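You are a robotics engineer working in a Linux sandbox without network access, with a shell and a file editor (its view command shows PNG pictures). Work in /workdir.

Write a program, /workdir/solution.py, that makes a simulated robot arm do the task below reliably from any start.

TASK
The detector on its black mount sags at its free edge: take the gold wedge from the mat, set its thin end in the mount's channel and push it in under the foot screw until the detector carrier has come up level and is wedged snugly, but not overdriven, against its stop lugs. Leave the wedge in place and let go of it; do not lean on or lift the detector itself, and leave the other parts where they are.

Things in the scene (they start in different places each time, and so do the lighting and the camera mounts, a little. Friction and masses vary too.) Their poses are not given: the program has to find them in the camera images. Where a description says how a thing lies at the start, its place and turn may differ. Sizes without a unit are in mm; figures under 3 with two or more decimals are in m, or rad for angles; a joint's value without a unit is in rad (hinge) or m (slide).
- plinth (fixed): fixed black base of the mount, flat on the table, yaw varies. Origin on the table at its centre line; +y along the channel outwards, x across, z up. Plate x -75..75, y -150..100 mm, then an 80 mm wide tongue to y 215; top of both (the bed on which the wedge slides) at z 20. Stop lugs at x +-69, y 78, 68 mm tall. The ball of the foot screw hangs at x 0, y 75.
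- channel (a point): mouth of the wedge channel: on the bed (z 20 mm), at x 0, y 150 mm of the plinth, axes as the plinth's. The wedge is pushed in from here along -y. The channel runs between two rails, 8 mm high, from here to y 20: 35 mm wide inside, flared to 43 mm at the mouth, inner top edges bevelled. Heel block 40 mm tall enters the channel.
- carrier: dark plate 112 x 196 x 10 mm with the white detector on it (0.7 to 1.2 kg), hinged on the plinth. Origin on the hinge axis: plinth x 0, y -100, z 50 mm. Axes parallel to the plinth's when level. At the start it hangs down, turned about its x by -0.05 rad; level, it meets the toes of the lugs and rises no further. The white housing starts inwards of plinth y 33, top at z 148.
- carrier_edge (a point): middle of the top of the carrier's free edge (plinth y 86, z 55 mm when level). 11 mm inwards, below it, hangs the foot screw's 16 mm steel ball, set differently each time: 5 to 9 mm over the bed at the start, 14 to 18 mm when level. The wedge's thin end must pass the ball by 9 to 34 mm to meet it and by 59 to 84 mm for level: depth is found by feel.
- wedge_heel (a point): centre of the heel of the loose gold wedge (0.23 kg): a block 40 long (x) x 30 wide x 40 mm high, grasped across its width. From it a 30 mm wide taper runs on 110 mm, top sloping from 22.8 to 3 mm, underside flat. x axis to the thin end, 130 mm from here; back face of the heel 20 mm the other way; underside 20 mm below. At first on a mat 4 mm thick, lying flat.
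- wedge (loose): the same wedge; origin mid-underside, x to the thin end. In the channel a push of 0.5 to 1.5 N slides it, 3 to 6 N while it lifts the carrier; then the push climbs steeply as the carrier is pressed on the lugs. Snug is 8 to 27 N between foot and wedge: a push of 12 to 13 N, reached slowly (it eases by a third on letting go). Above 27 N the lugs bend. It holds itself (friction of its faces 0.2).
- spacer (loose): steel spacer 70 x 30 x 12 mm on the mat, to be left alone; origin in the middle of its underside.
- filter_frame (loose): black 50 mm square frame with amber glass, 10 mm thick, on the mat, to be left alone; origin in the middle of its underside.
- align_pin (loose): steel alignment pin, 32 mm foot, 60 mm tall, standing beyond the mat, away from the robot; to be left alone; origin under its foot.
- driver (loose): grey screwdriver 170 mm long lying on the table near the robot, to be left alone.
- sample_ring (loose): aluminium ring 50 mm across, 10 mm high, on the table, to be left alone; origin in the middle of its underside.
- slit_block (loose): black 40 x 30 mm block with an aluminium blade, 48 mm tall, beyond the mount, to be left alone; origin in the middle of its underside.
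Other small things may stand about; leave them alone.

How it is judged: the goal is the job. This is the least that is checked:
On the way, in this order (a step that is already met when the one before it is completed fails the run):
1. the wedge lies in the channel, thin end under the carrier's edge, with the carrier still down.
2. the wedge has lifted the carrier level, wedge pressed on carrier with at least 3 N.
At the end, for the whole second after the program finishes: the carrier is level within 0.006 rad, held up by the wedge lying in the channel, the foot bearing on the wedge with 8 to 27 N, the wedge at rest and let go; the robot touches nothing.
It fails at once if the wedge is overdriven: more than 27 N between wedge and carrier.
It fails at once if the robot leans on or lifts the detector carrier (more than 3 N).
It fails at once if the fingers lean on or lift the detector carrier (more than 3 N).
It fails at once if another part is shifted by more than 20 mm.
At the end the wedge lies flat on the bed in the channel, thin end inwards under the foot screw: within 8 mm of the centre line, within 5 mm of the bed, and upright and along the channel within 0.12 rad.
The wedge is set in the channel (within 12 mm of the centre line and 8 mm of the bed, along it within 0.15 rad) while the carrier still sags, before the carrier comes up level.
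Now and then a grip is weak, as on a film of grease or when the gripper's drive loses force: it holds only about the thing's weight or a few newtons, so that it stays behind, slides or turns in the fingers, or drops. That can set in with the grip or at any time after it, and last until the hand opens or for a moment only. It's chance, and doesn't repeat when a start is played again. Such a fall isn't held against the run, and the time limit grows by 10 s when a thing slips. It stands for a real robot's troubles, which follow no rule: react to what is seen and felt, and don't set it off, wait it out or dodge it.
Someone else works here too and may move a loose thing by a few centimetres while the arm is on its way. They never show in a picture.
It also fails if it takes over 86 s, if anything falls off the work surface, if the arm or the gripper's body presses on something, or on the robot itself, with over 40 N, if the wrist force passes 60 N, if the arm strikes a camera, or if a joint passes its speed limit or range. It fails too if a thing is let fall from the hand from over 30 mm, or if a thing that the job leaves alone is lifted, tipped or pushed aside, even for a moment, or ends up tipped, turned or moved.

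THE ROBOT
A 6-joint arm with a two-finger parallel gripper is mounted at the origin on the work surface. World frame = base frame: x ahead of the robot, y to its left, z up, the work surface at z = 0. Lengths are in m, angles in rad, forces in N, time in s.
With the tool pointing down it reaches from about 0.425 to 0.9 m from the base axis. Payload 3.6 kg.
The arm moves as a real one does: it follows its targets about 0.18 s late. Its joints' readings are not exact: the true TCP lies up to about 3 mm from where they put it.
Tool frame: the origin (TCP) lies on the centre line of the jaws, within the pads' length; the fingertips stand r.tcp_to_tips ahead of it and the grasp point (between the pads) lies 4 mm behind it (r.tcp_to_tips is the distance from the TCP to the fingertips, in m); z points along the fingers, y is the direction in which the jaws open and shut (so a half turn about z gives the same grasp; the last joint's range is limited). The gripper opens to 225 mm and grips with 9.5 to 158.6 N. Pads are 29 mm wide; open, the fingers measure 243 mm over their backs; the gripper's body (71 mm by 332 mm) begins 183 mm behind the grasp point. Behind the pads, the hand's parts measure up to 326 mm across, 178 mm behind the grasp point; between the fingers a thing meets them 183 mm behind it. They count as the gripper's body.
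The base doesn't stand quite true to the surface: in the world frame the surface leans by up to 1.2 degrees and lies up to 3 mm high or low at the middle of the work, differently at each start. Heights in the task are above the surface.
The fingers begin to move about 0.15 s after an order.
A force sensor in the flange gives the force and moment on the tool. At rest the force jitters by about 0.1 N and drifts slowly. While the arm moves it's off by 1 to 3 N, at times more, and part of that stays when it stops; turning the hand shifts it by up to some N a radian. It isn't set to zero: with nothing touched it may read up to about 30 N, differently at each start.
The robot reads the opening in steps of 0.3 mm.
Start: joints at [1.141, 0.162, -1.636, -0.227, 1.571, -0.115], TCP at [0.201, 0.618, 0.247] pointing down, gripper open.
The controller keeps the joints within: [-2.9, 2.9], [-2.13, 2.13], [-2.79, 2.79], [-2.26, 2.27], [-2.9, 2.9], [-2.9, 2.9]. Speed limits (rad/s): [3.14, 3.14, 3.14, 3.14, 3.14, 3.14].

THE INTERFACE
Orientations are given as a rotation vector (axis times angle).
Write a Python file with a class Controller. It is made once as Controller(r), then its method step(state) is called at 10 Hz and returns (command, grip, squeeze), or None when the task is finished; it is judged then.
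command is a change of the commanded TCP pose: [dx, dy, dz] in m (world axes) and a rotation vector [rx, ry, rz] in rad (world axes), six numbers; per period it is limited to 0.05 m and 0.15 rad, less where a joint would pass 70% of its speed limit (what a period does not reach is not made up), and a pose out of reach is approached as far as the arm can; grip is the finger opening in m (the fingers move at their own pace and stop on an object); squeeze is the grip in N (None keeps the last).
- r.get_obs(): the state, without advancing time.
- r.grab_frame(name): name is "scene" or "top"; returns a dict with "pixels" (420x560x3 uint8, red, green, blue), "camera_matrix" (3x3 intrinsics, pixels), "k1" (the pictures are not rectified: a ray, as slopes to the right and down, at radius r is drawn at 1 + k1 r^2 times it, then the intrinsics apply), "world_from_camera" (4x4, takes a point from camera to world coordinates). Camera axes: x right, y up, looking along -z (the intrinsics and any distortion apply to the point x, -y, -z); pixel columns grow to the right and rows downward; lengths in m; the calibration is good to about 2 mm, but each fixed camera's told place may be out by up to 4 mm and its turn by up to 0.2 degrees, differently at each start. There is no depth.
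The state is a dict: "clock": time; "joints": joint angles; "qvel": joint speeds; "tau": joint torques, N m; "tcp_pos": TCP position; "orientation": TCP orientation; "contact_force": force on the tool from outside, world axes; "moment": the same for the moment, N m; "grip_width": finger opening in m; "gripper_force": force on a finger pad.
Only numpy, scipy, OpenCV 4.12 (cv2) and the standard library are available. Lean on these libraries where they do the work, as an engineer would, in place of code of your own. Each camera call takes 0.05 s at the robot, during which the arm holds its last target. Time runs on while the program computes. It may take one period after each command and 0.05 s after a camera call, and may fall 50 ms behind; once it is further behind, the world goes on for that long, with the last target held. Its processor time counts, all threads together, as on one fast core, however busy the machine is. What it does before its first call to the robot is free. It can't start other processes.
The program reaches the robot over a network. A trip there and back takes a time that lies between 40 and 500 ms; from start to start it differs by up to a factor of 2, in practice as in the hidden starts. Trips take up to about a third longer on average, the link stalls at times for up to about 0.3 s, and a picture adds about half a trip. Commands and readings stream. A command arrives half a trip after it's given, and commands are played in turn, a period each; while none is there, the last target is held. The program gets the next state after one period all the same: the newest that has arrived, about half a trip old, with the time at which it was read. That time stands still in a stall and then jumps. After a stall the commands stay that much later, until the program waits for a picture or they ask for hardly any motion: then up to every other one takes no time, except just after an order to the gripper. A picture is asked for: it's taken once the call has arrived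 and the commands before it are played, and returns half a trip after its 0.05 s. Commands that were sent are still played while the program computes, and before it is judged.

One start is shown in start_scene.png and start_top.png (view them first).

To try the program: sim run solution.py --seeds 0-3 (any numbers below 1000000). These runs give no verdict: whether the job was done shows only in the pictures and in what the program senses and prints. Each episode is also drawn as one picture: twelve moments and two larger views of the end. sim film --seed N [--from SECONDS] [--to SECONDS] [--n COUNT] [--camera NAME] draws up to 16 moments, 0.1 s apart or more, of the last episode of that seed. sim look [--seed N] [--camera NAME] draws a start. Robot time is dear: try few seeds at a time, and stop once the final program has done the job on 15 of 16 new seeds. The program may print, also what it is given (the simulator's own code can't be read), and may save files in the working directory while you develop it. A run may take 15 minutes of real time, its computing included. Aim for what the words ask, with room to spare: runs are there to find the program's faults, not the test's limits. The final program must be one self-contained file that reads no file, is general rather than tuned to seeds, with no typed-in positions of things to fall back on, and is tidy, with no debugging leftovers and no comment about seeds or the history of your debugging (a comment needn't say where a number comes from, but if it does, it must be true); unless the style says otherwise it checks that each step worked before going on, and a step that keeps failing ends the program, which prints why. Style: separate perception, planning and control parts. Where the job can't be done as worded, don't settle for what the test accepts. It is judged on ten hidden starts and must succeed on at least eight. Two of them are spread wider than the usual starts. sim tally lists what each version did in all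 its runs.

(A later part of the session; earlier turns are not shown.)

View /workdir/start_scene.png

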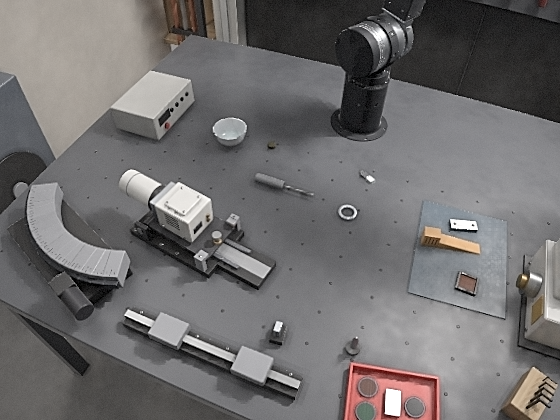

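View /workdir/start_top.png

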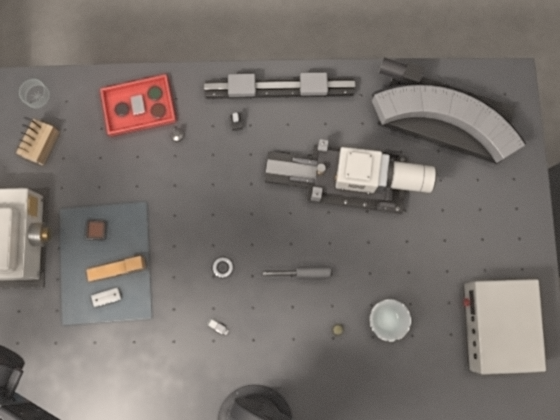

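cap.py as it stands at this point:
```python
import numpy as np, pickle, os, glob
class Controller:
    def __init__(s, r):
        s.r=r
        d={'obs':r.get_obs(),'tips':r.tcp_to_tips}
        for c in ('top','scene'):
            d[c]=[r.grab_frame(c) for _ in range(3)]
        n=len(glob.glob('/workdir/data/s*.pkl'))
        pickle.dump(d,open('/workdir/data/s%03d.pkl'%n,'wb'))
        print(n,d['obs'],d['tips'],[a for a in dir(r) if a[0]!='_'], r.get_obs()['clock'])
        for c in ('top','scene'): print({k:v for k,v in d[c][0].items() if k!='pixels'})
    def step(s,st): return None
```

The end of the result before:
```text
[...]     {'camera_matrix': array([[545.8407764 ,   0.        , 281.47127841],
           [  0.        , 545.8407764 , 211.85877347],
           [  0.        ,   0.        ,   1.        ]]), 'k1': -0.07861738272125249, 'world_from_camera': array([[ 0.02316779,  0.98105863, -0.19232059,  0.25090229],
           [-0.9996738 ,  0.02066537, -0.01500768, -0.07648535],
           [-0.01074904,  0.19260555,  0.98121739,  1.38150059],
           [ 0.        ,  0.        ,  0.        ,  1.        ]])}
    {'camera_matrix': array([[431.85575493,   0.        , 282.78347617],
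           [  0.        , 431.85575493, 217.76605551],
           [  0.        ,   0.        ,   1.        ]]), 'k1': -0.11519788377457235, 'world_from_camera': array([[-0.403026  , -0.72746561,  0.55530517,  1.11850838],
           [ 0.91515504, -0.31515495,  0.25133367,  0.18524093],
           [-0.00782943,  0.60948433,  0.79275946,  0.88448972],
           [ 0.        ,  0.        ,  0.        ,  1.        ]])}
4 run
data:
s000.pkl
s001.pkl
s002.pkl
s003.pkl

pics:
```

```bash
cd /workdir; cat > v.py <<'E'
import pickle,cv2,numpy as np
rows=[]
for c in ('top','scene'):
  ims=[]
  for i in range(4):
    d=pickle.load(open('data/s%03d.pkl'%i,'rb'))
    ims.append(d[c][0]['pixels'][:,:,::-1])
  im=np.vstack([np.hstack(ims[:2]),np.hstack(ims[2:])])
  cv2.imwrite('v_%s.png'%c,cv2.resize(im,None,fx=1.6,fy=1.6,interpolation=cv2.INTER_CUBIC))
E
python3 v.py; sim look --seed 5; sim look --seed 5 --camera foo; ls pics
```

View /workdir/v_top.png

View /workdir/v_scene.png

```text
picture: /workdir/pics/look_1.png
look_1.png
refused: cameras: scene, top
```

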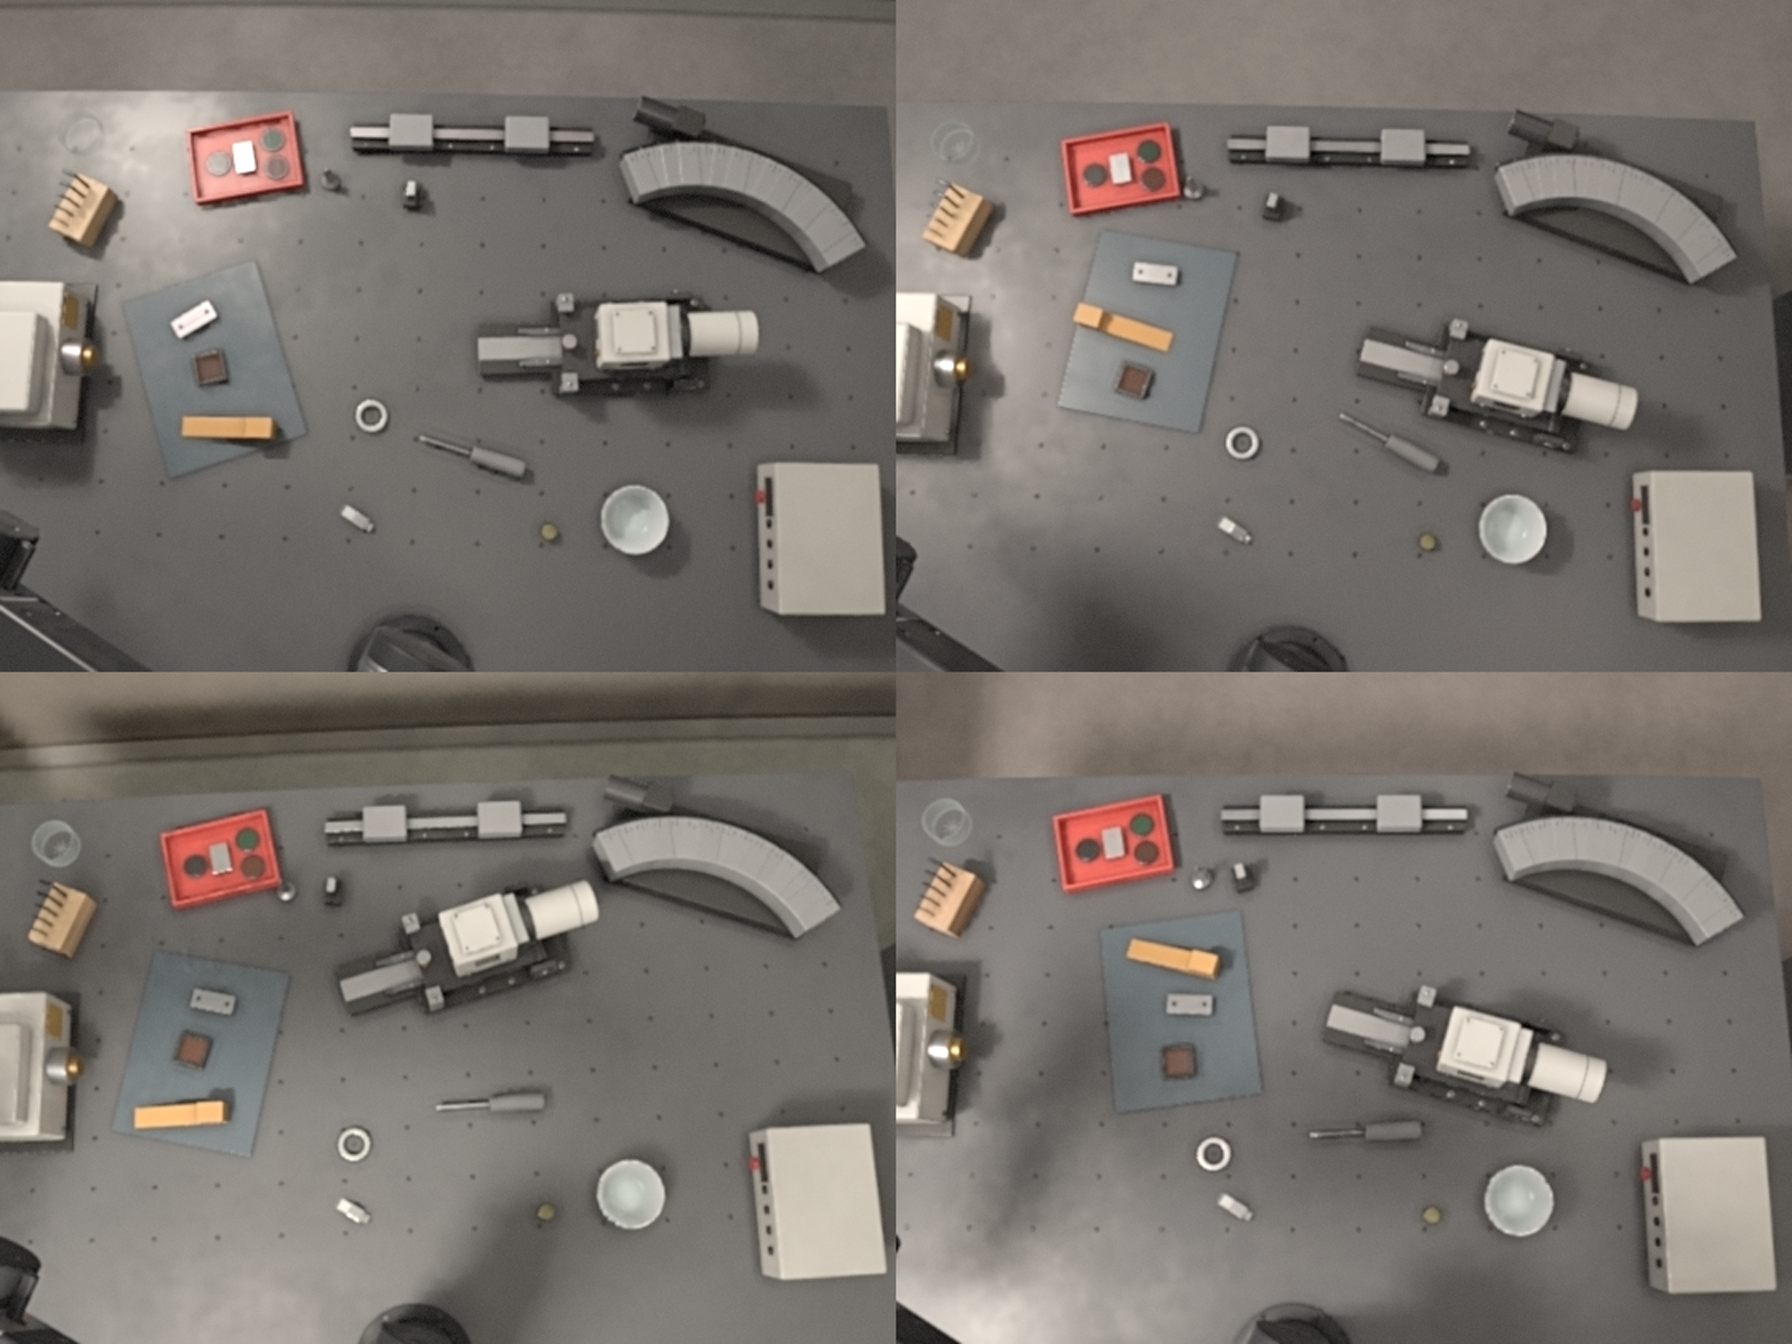

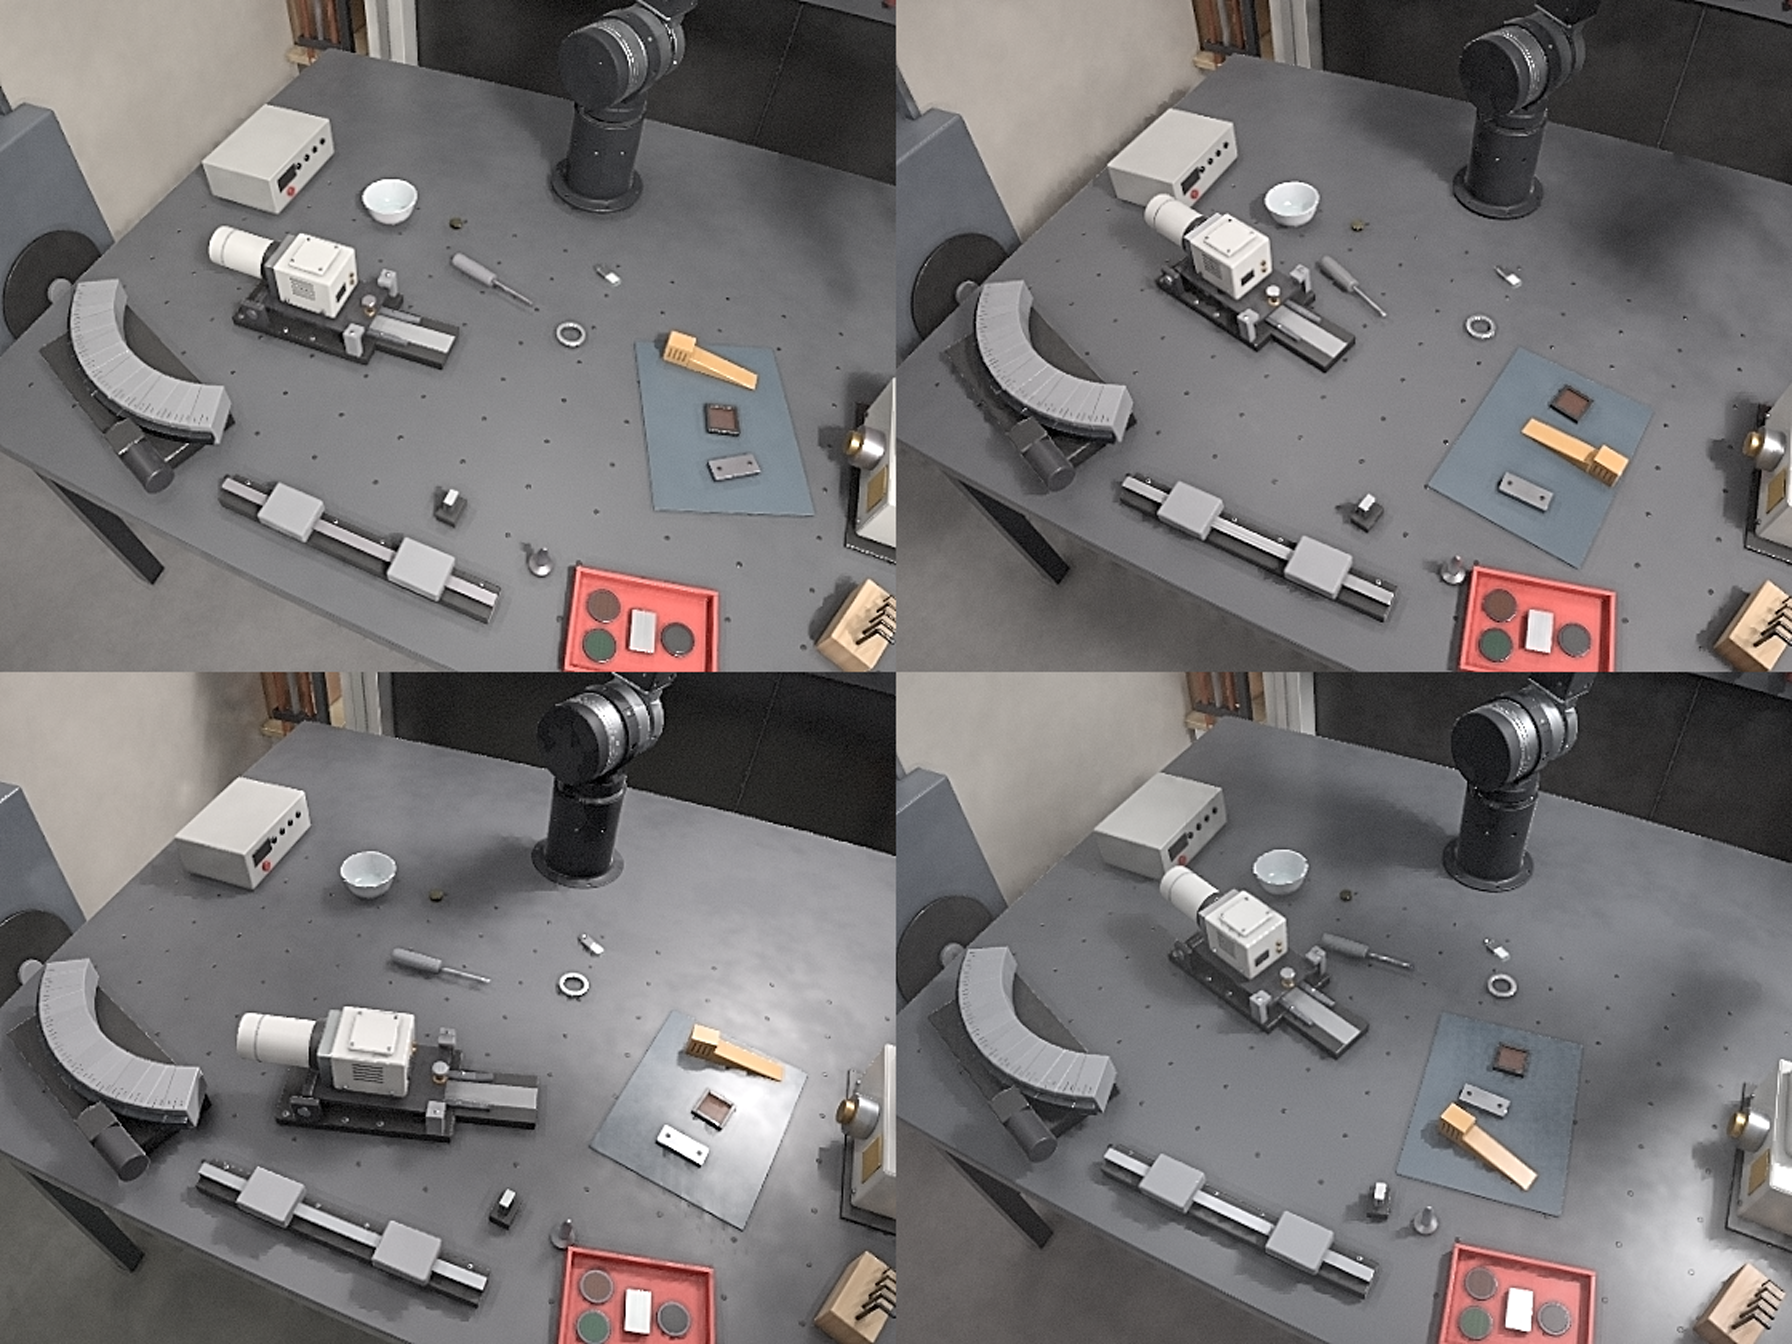

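```bash
cd /workdir; cat > v.py <<'E'
import pickle,cv2,numpy as np
def cr(i,c,x,y,w,h,s):
    d=pickle.load(open('data/s%03d.pkl'%i,'rb'))
    im=np.mean([f['pixels'][:,:,::-1] for f in d[c]],0).astype('uint8')
    return cv2.resize(im[y:y+h,x:x+w],None,fx=s,fy=s,interpolation=cv2.INTER_CUBIC)
a=np.hstack([cr(0,'top',290,160,200,110,4.5),cr(2,'top',200,110,200,110,4.5)])
b=np.hstack([cr(0,'scene',120,120,200,130,4.5),cr(2,'scene',145,180,200,130,4.5)])
c=np.hstack([cr(1,'scene',130,110,200,130,4.5),cr(3,'scene',130,115,200,130,4.5)])
cv2.imwrite('v.png',np.vstack([a,b,c]))
E
python3 v.py
```

View /workdir/v.png

View /workdir/pics/look_1.png

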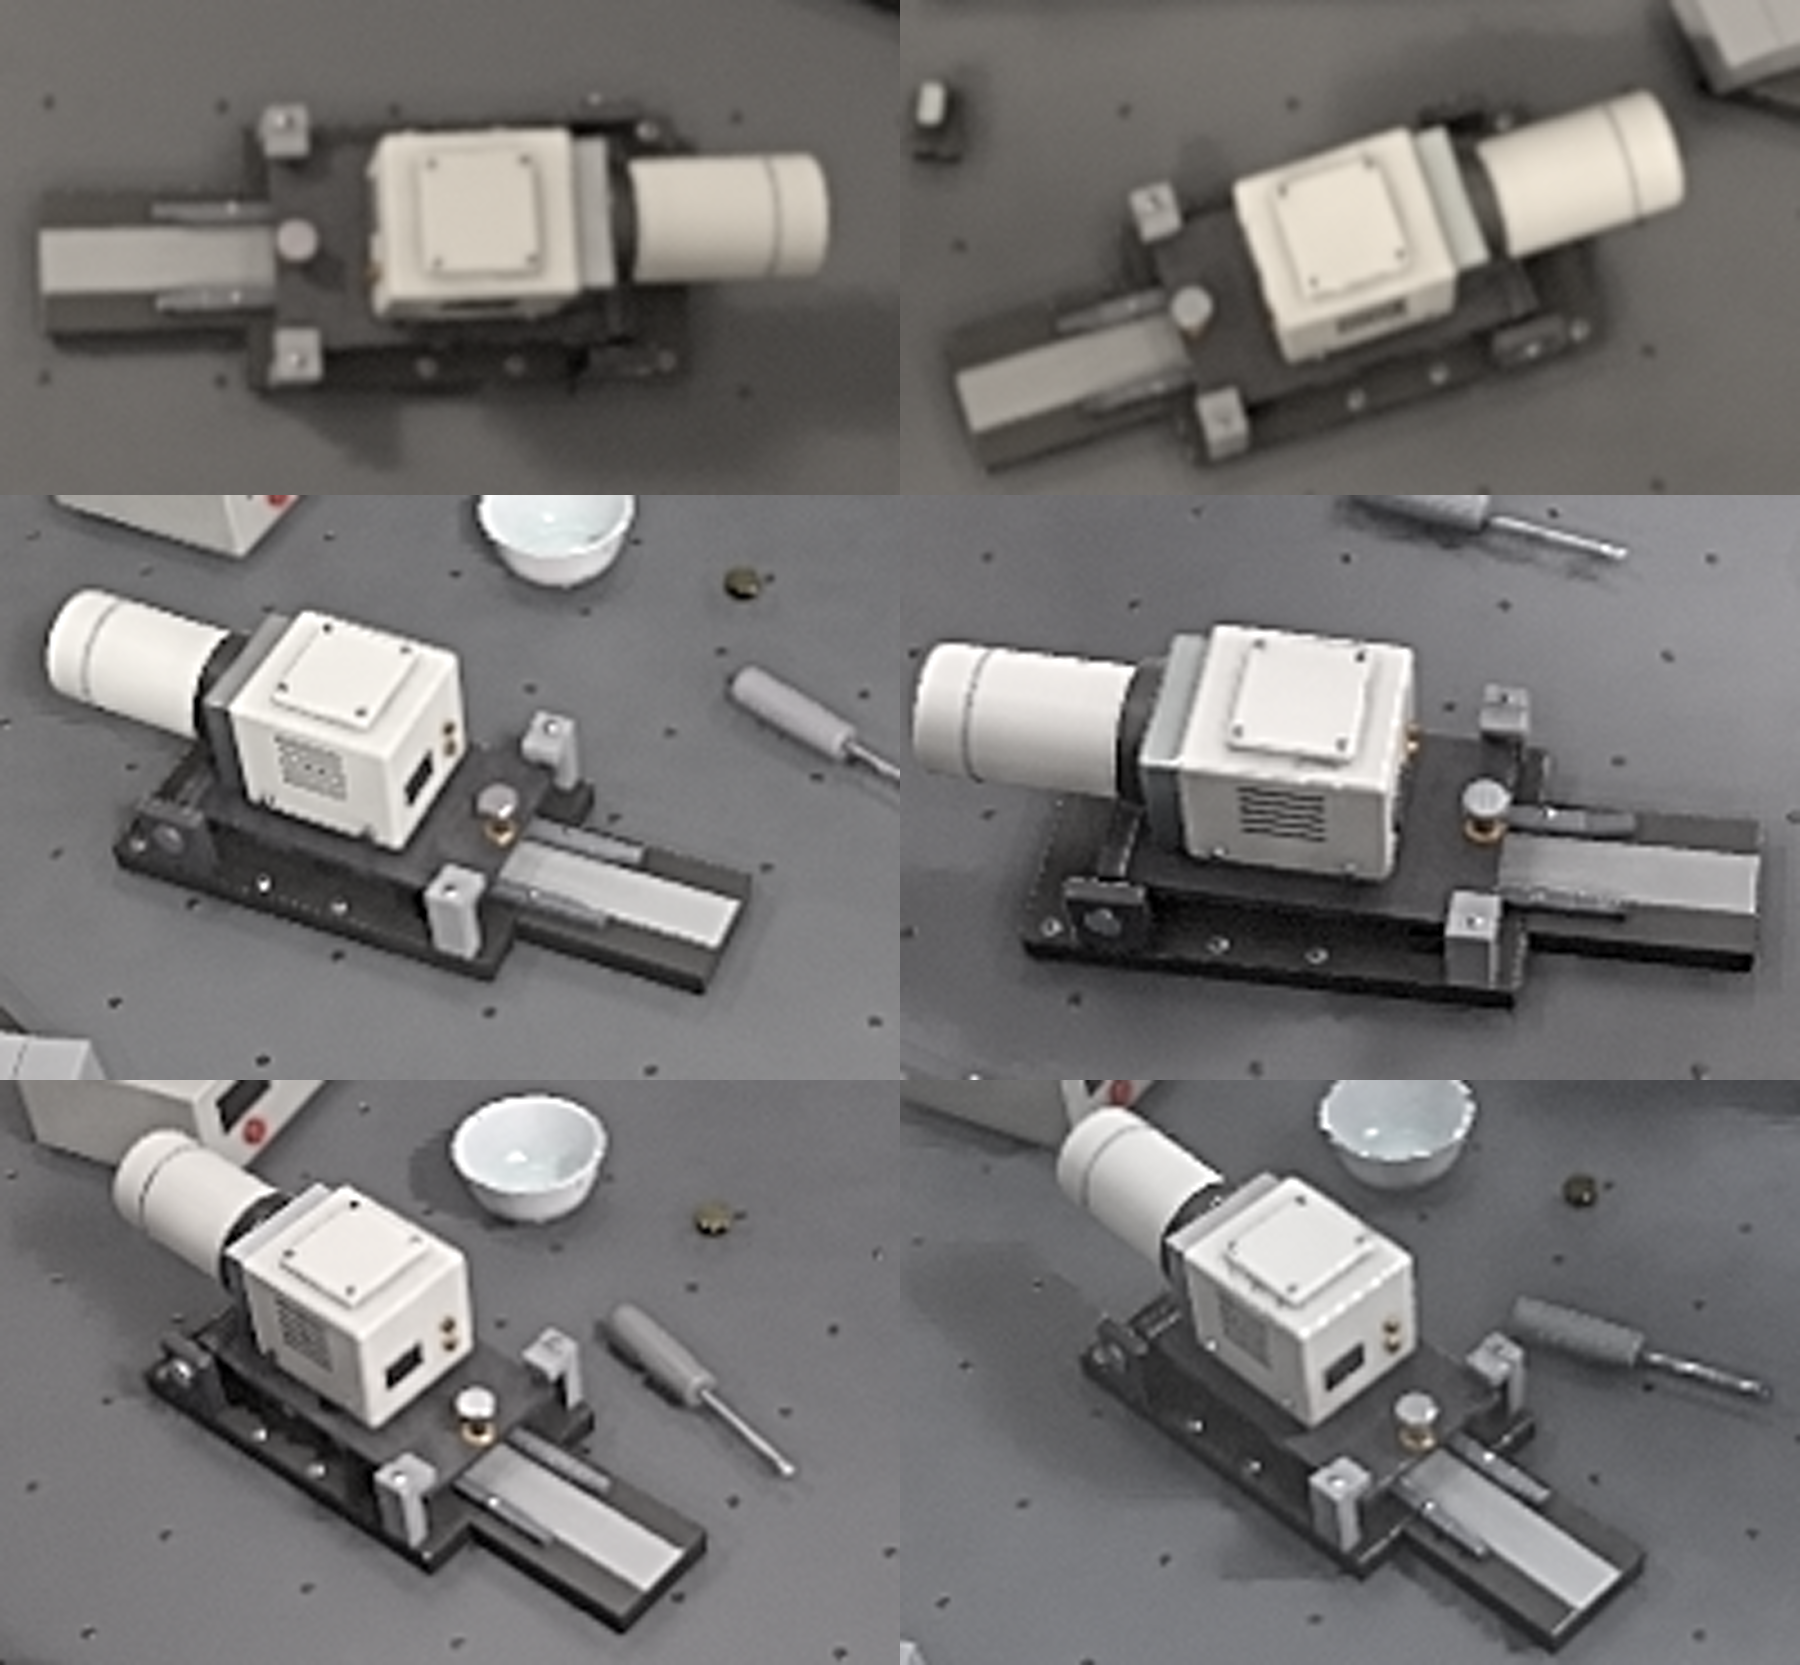

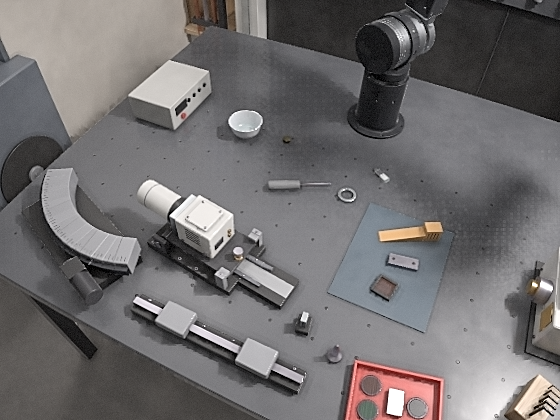

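```bash
cd /workdir; sim run cap.py --seeds 4-11 | grep -c ran; cat > p0.py <<'E'
import pickle,cv2,numpy as np,time,glob
def proj(f,P):
    T=f['world_from_camera'];q=(P-T[:3,3])@T[:3,:3]
    s=np.stack([q[...,0],-q[...,1]],-1)/-q[...,2:3]
    s=s*(1+f['k1']*(s**2).sum(-1,keepdims=True));K=f['camera_matrix']
    return s*[K[0,0],K[1,1]]+K[:2,2]
def rect(f,im,P):
    uv=proj(f,P).astype('float32');return cv2.remap(im,uv[...,0],uv[...,1],cv2.INTER_CUBIC)
def coarse(fs):
    st=.004;xs=np.arange(.1,1.15,st);ys=np.arange(-.75,.6,st)
    X,Y=np.meshgrid(xs,ys,indexing='ij')
    L={z:[rect(f,np.log(cv2.GaussianBlur(f['pixels'].mean(2).astype('float32'),(0,0),1)+10),np.stack([X,Y,0*X+z],-1)) for f in fs] for z in(.02,.068,.145)}
    L={z:np.mean(v,0) for z,v in L.items()}
    m=50;best=(-9,)
    for yaw in np.arange(-np.pi,np.pi,.05):
        c,s=np.cos(yaw),np.sin(yaw)
        def at(x,y,z):
            y=y-.15;i=m+round((c*x-s*y)/st);j=m+round((s*x+c*y)/st)
            return L[z][i:i+len(xs)-2*m,j:j+len(ys)-2*m]
        t=[at(0,y,.02)-at(x,y,.02) for y in(.165,.203) for x in(-.03,.03)]
        dark=(at(.03,.185,.02)+at(-.03,.185,.02))/2
        t+=[at(x,.078,.068)-dark for x in(-.066,.066)]+[at(0,-.01,.145)-dark-.5]
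        S=np.min(t,0)+.5*np.mean(t,0)
        i,j=np.unravel_index(S.argmax(),S.shape)
        if S[i,j]>best[0]:best=(S[i,j],xs[i+m]+s*.15,ys[j+m]-c*.15,yaw)
    return best
if __name__=='__main__':
  rows=[]
  for fn in sorted(glob.glob('data/s*.pkl')):
    d=pickle.load(open(fn,'rb'));fs=[d['top'][0],d['scene'][0]]
    t=time.time();b=coarse(fs);print(np.round(b,3),time.time()-t)
    c,s=np.cos(b[3]),np.sin(b[3]);x,y=np.meshgrid(np.arange(-.1,.1,.0005),np.arange(.03,.25,.0005),indexing='ij')
    rows.append(np.hstack([rect(f,f['pixels'][:,:,::-1],np.stack([b[1]+c*x-s*y,b[2]+s*x+c*y,0*x+z],-1)) for z in (.02,.068) for f in fs]))
  cv2.imwrite('v.png',np.vstack(rows[:4]))
  ims=[pickle.load(open(fn,'rb'))['top'][0]['pixels'][:,:,::-1] for fn in sorted(glob.glob('data/s*.pkl'))[4:]]
  ims.append(ims[0]*0)
  cv2.imwrite('v2.png',np.vstack([np.hstack(ims[i:i+3]) for i in (0,3,6)]))
E
python3 p0.py
```

View /workdir/v.png

View /workdir/v2.png

```text
8
[ 1.076  0.819  0.158 -0.142] 0.1028597354888916
[ 1.291  0.702  0.393 -2.092] 0.09005618095397949
[ 1.169  0.694  0.389 -2.092] 0.09204721450805664
[ 1.398  0.69   0.389 -2.092] 0.09390544891357422
[ 1.278  0.803  0.155 -0.192] 0.0982046127319336
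[ 1.478  0.707  0.403 -2.242] 0.09369134902954102
[ 1.153  0.698  0.389 -2.092] 0.09103226661682129
[ 1.101  0.682  0.385 -2.092] 0.0931859016418457
[ 1.442  0.698  0.395 -2.142] 0.09878420829772949
[ 1.226  0.666  0.341 -1.892] 0.09838676452636719
[ 1.22   0.944 -0.078  0.158] 0.09611845016479492
[ 1.033  0.838  0.172 -0.042] 0.1008763313293457
```

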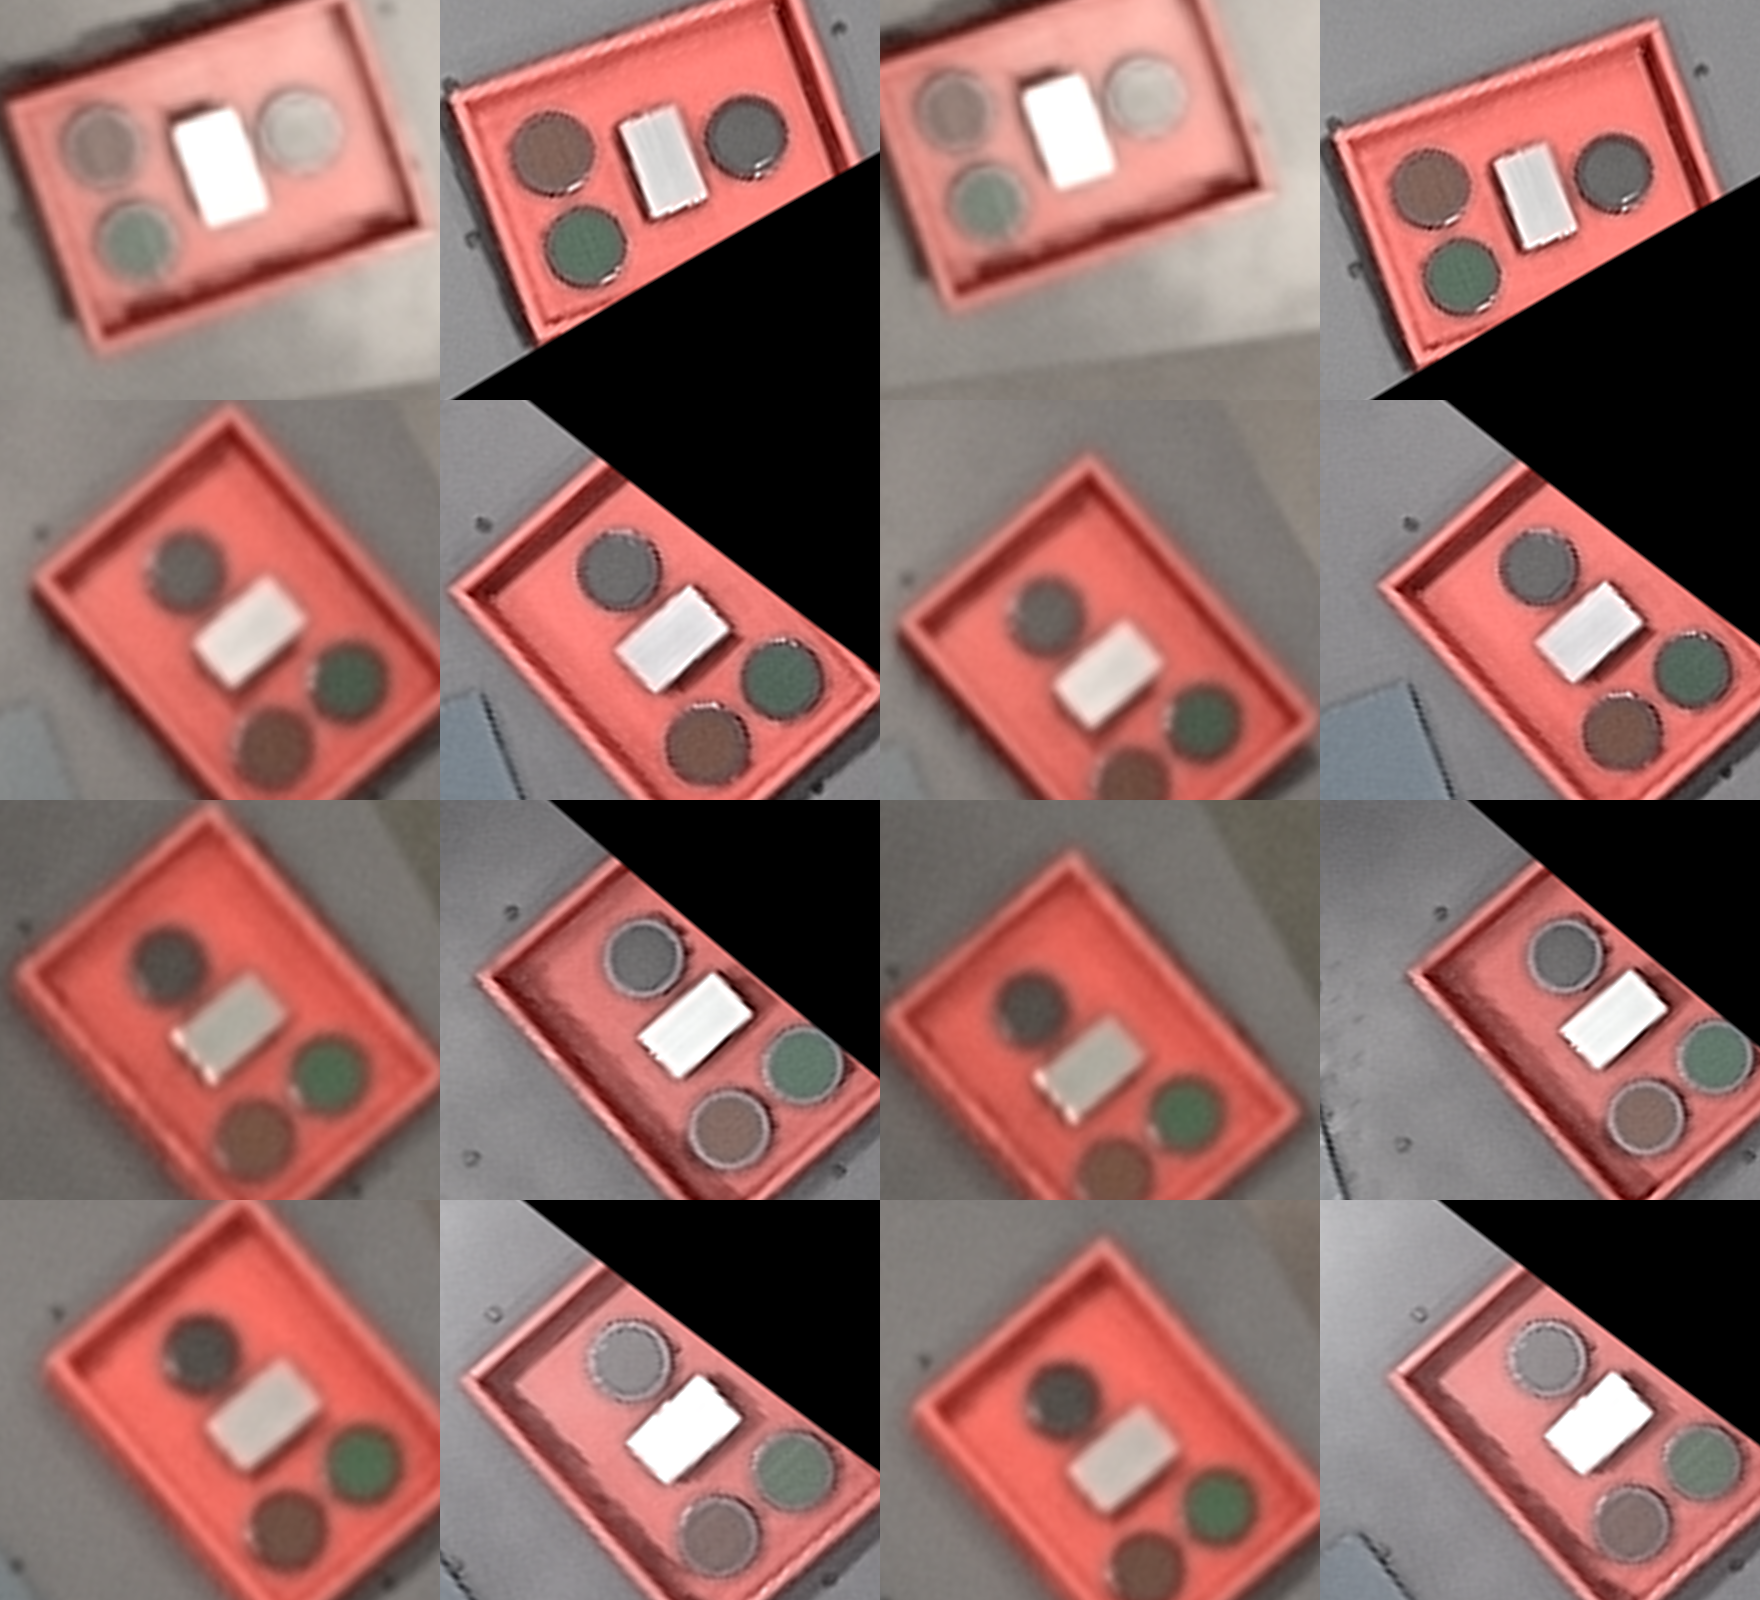

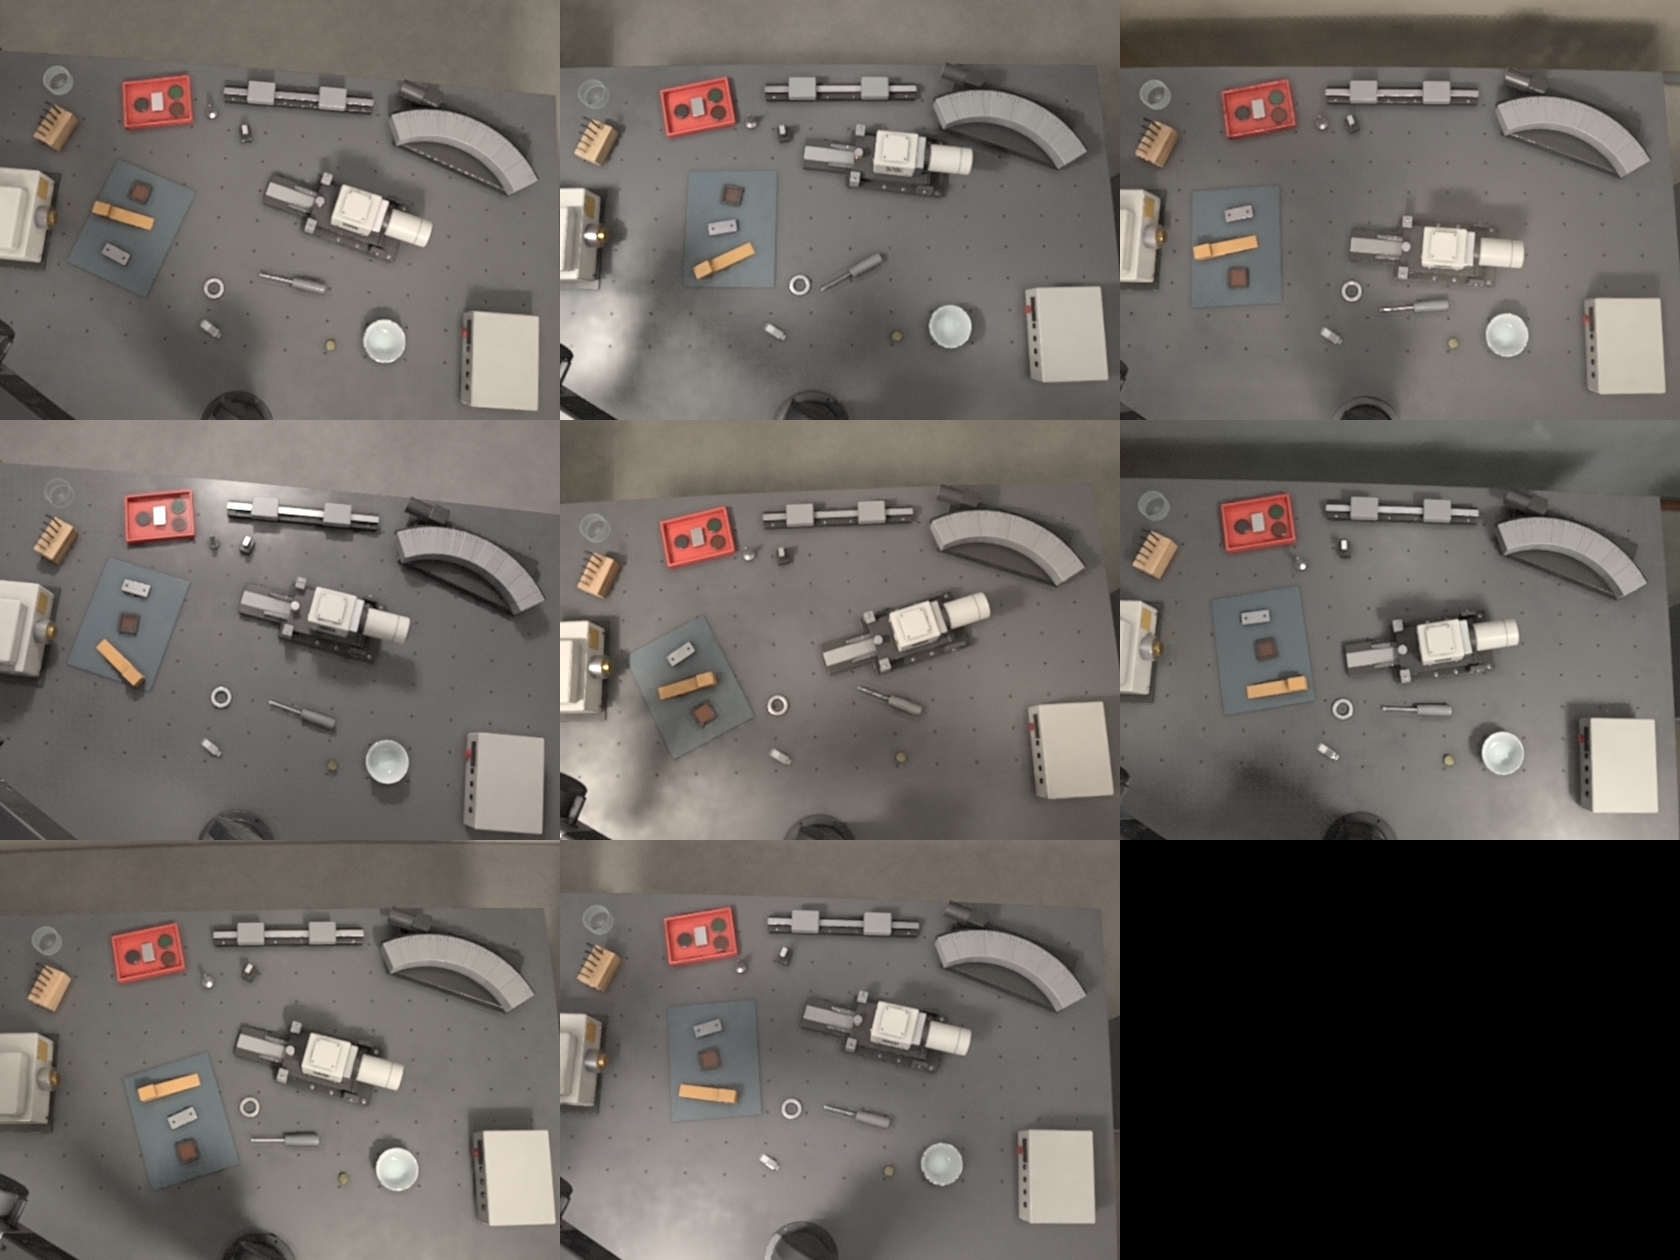

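```bash
cd /workdir; python3 - <<'E'
s=open('p0.py').read()
s=s.replace("cv2.INTER_CUBIC)","cv2.INTER_LINEAR,borderMode=cv2.BORDER_REPLICATE)")
s=s.replace("np.mean(v,0) for","np.array(v) for").replace("L[z][i:","L[z][:,i:").replace("S=np.min(t,0)+.5*np.mean(t,0)","S=np.min(t,(0,1))+.5*np.mean(t,(0,1))")
open('p0.py','w').write(s)
E
python3 p0.py
```

View /workdir/v.png

```text
[ 0.693  0.521 -0.316  0.058] 0.16071772575378418
[ 0.754  0.469 -0.314 -0.292] 0.1056833267211914
[ 0.72   0.634 -0.111  0.258] 0.11173319816589355
[ 0.753  0.465 -0.27  -0.292] 0.1137533187866211
[ 0.433  0.549 -0.226 -0.292] 0.11662006378173828
[ 0.611  0.655 -0.198 -0.142] 0.11306929588317871
[ 0.445  0.443 -0.17  -0.142] 0.11268877983093262
[ 0.554  0.586 -0.159 -0.092] 0.11125969886779785
[ 0.722  0.538 -0.233  0.308] 0.12072014808654785
[ 0.545  0.496 -0.163  0.108] 0.12199544906616211
[ 0.378  0.54   0.108 -3.142] 0.12197756767272949
[ 0.702  0.569 -0.198 -0.292] 0.1225593090057373
```

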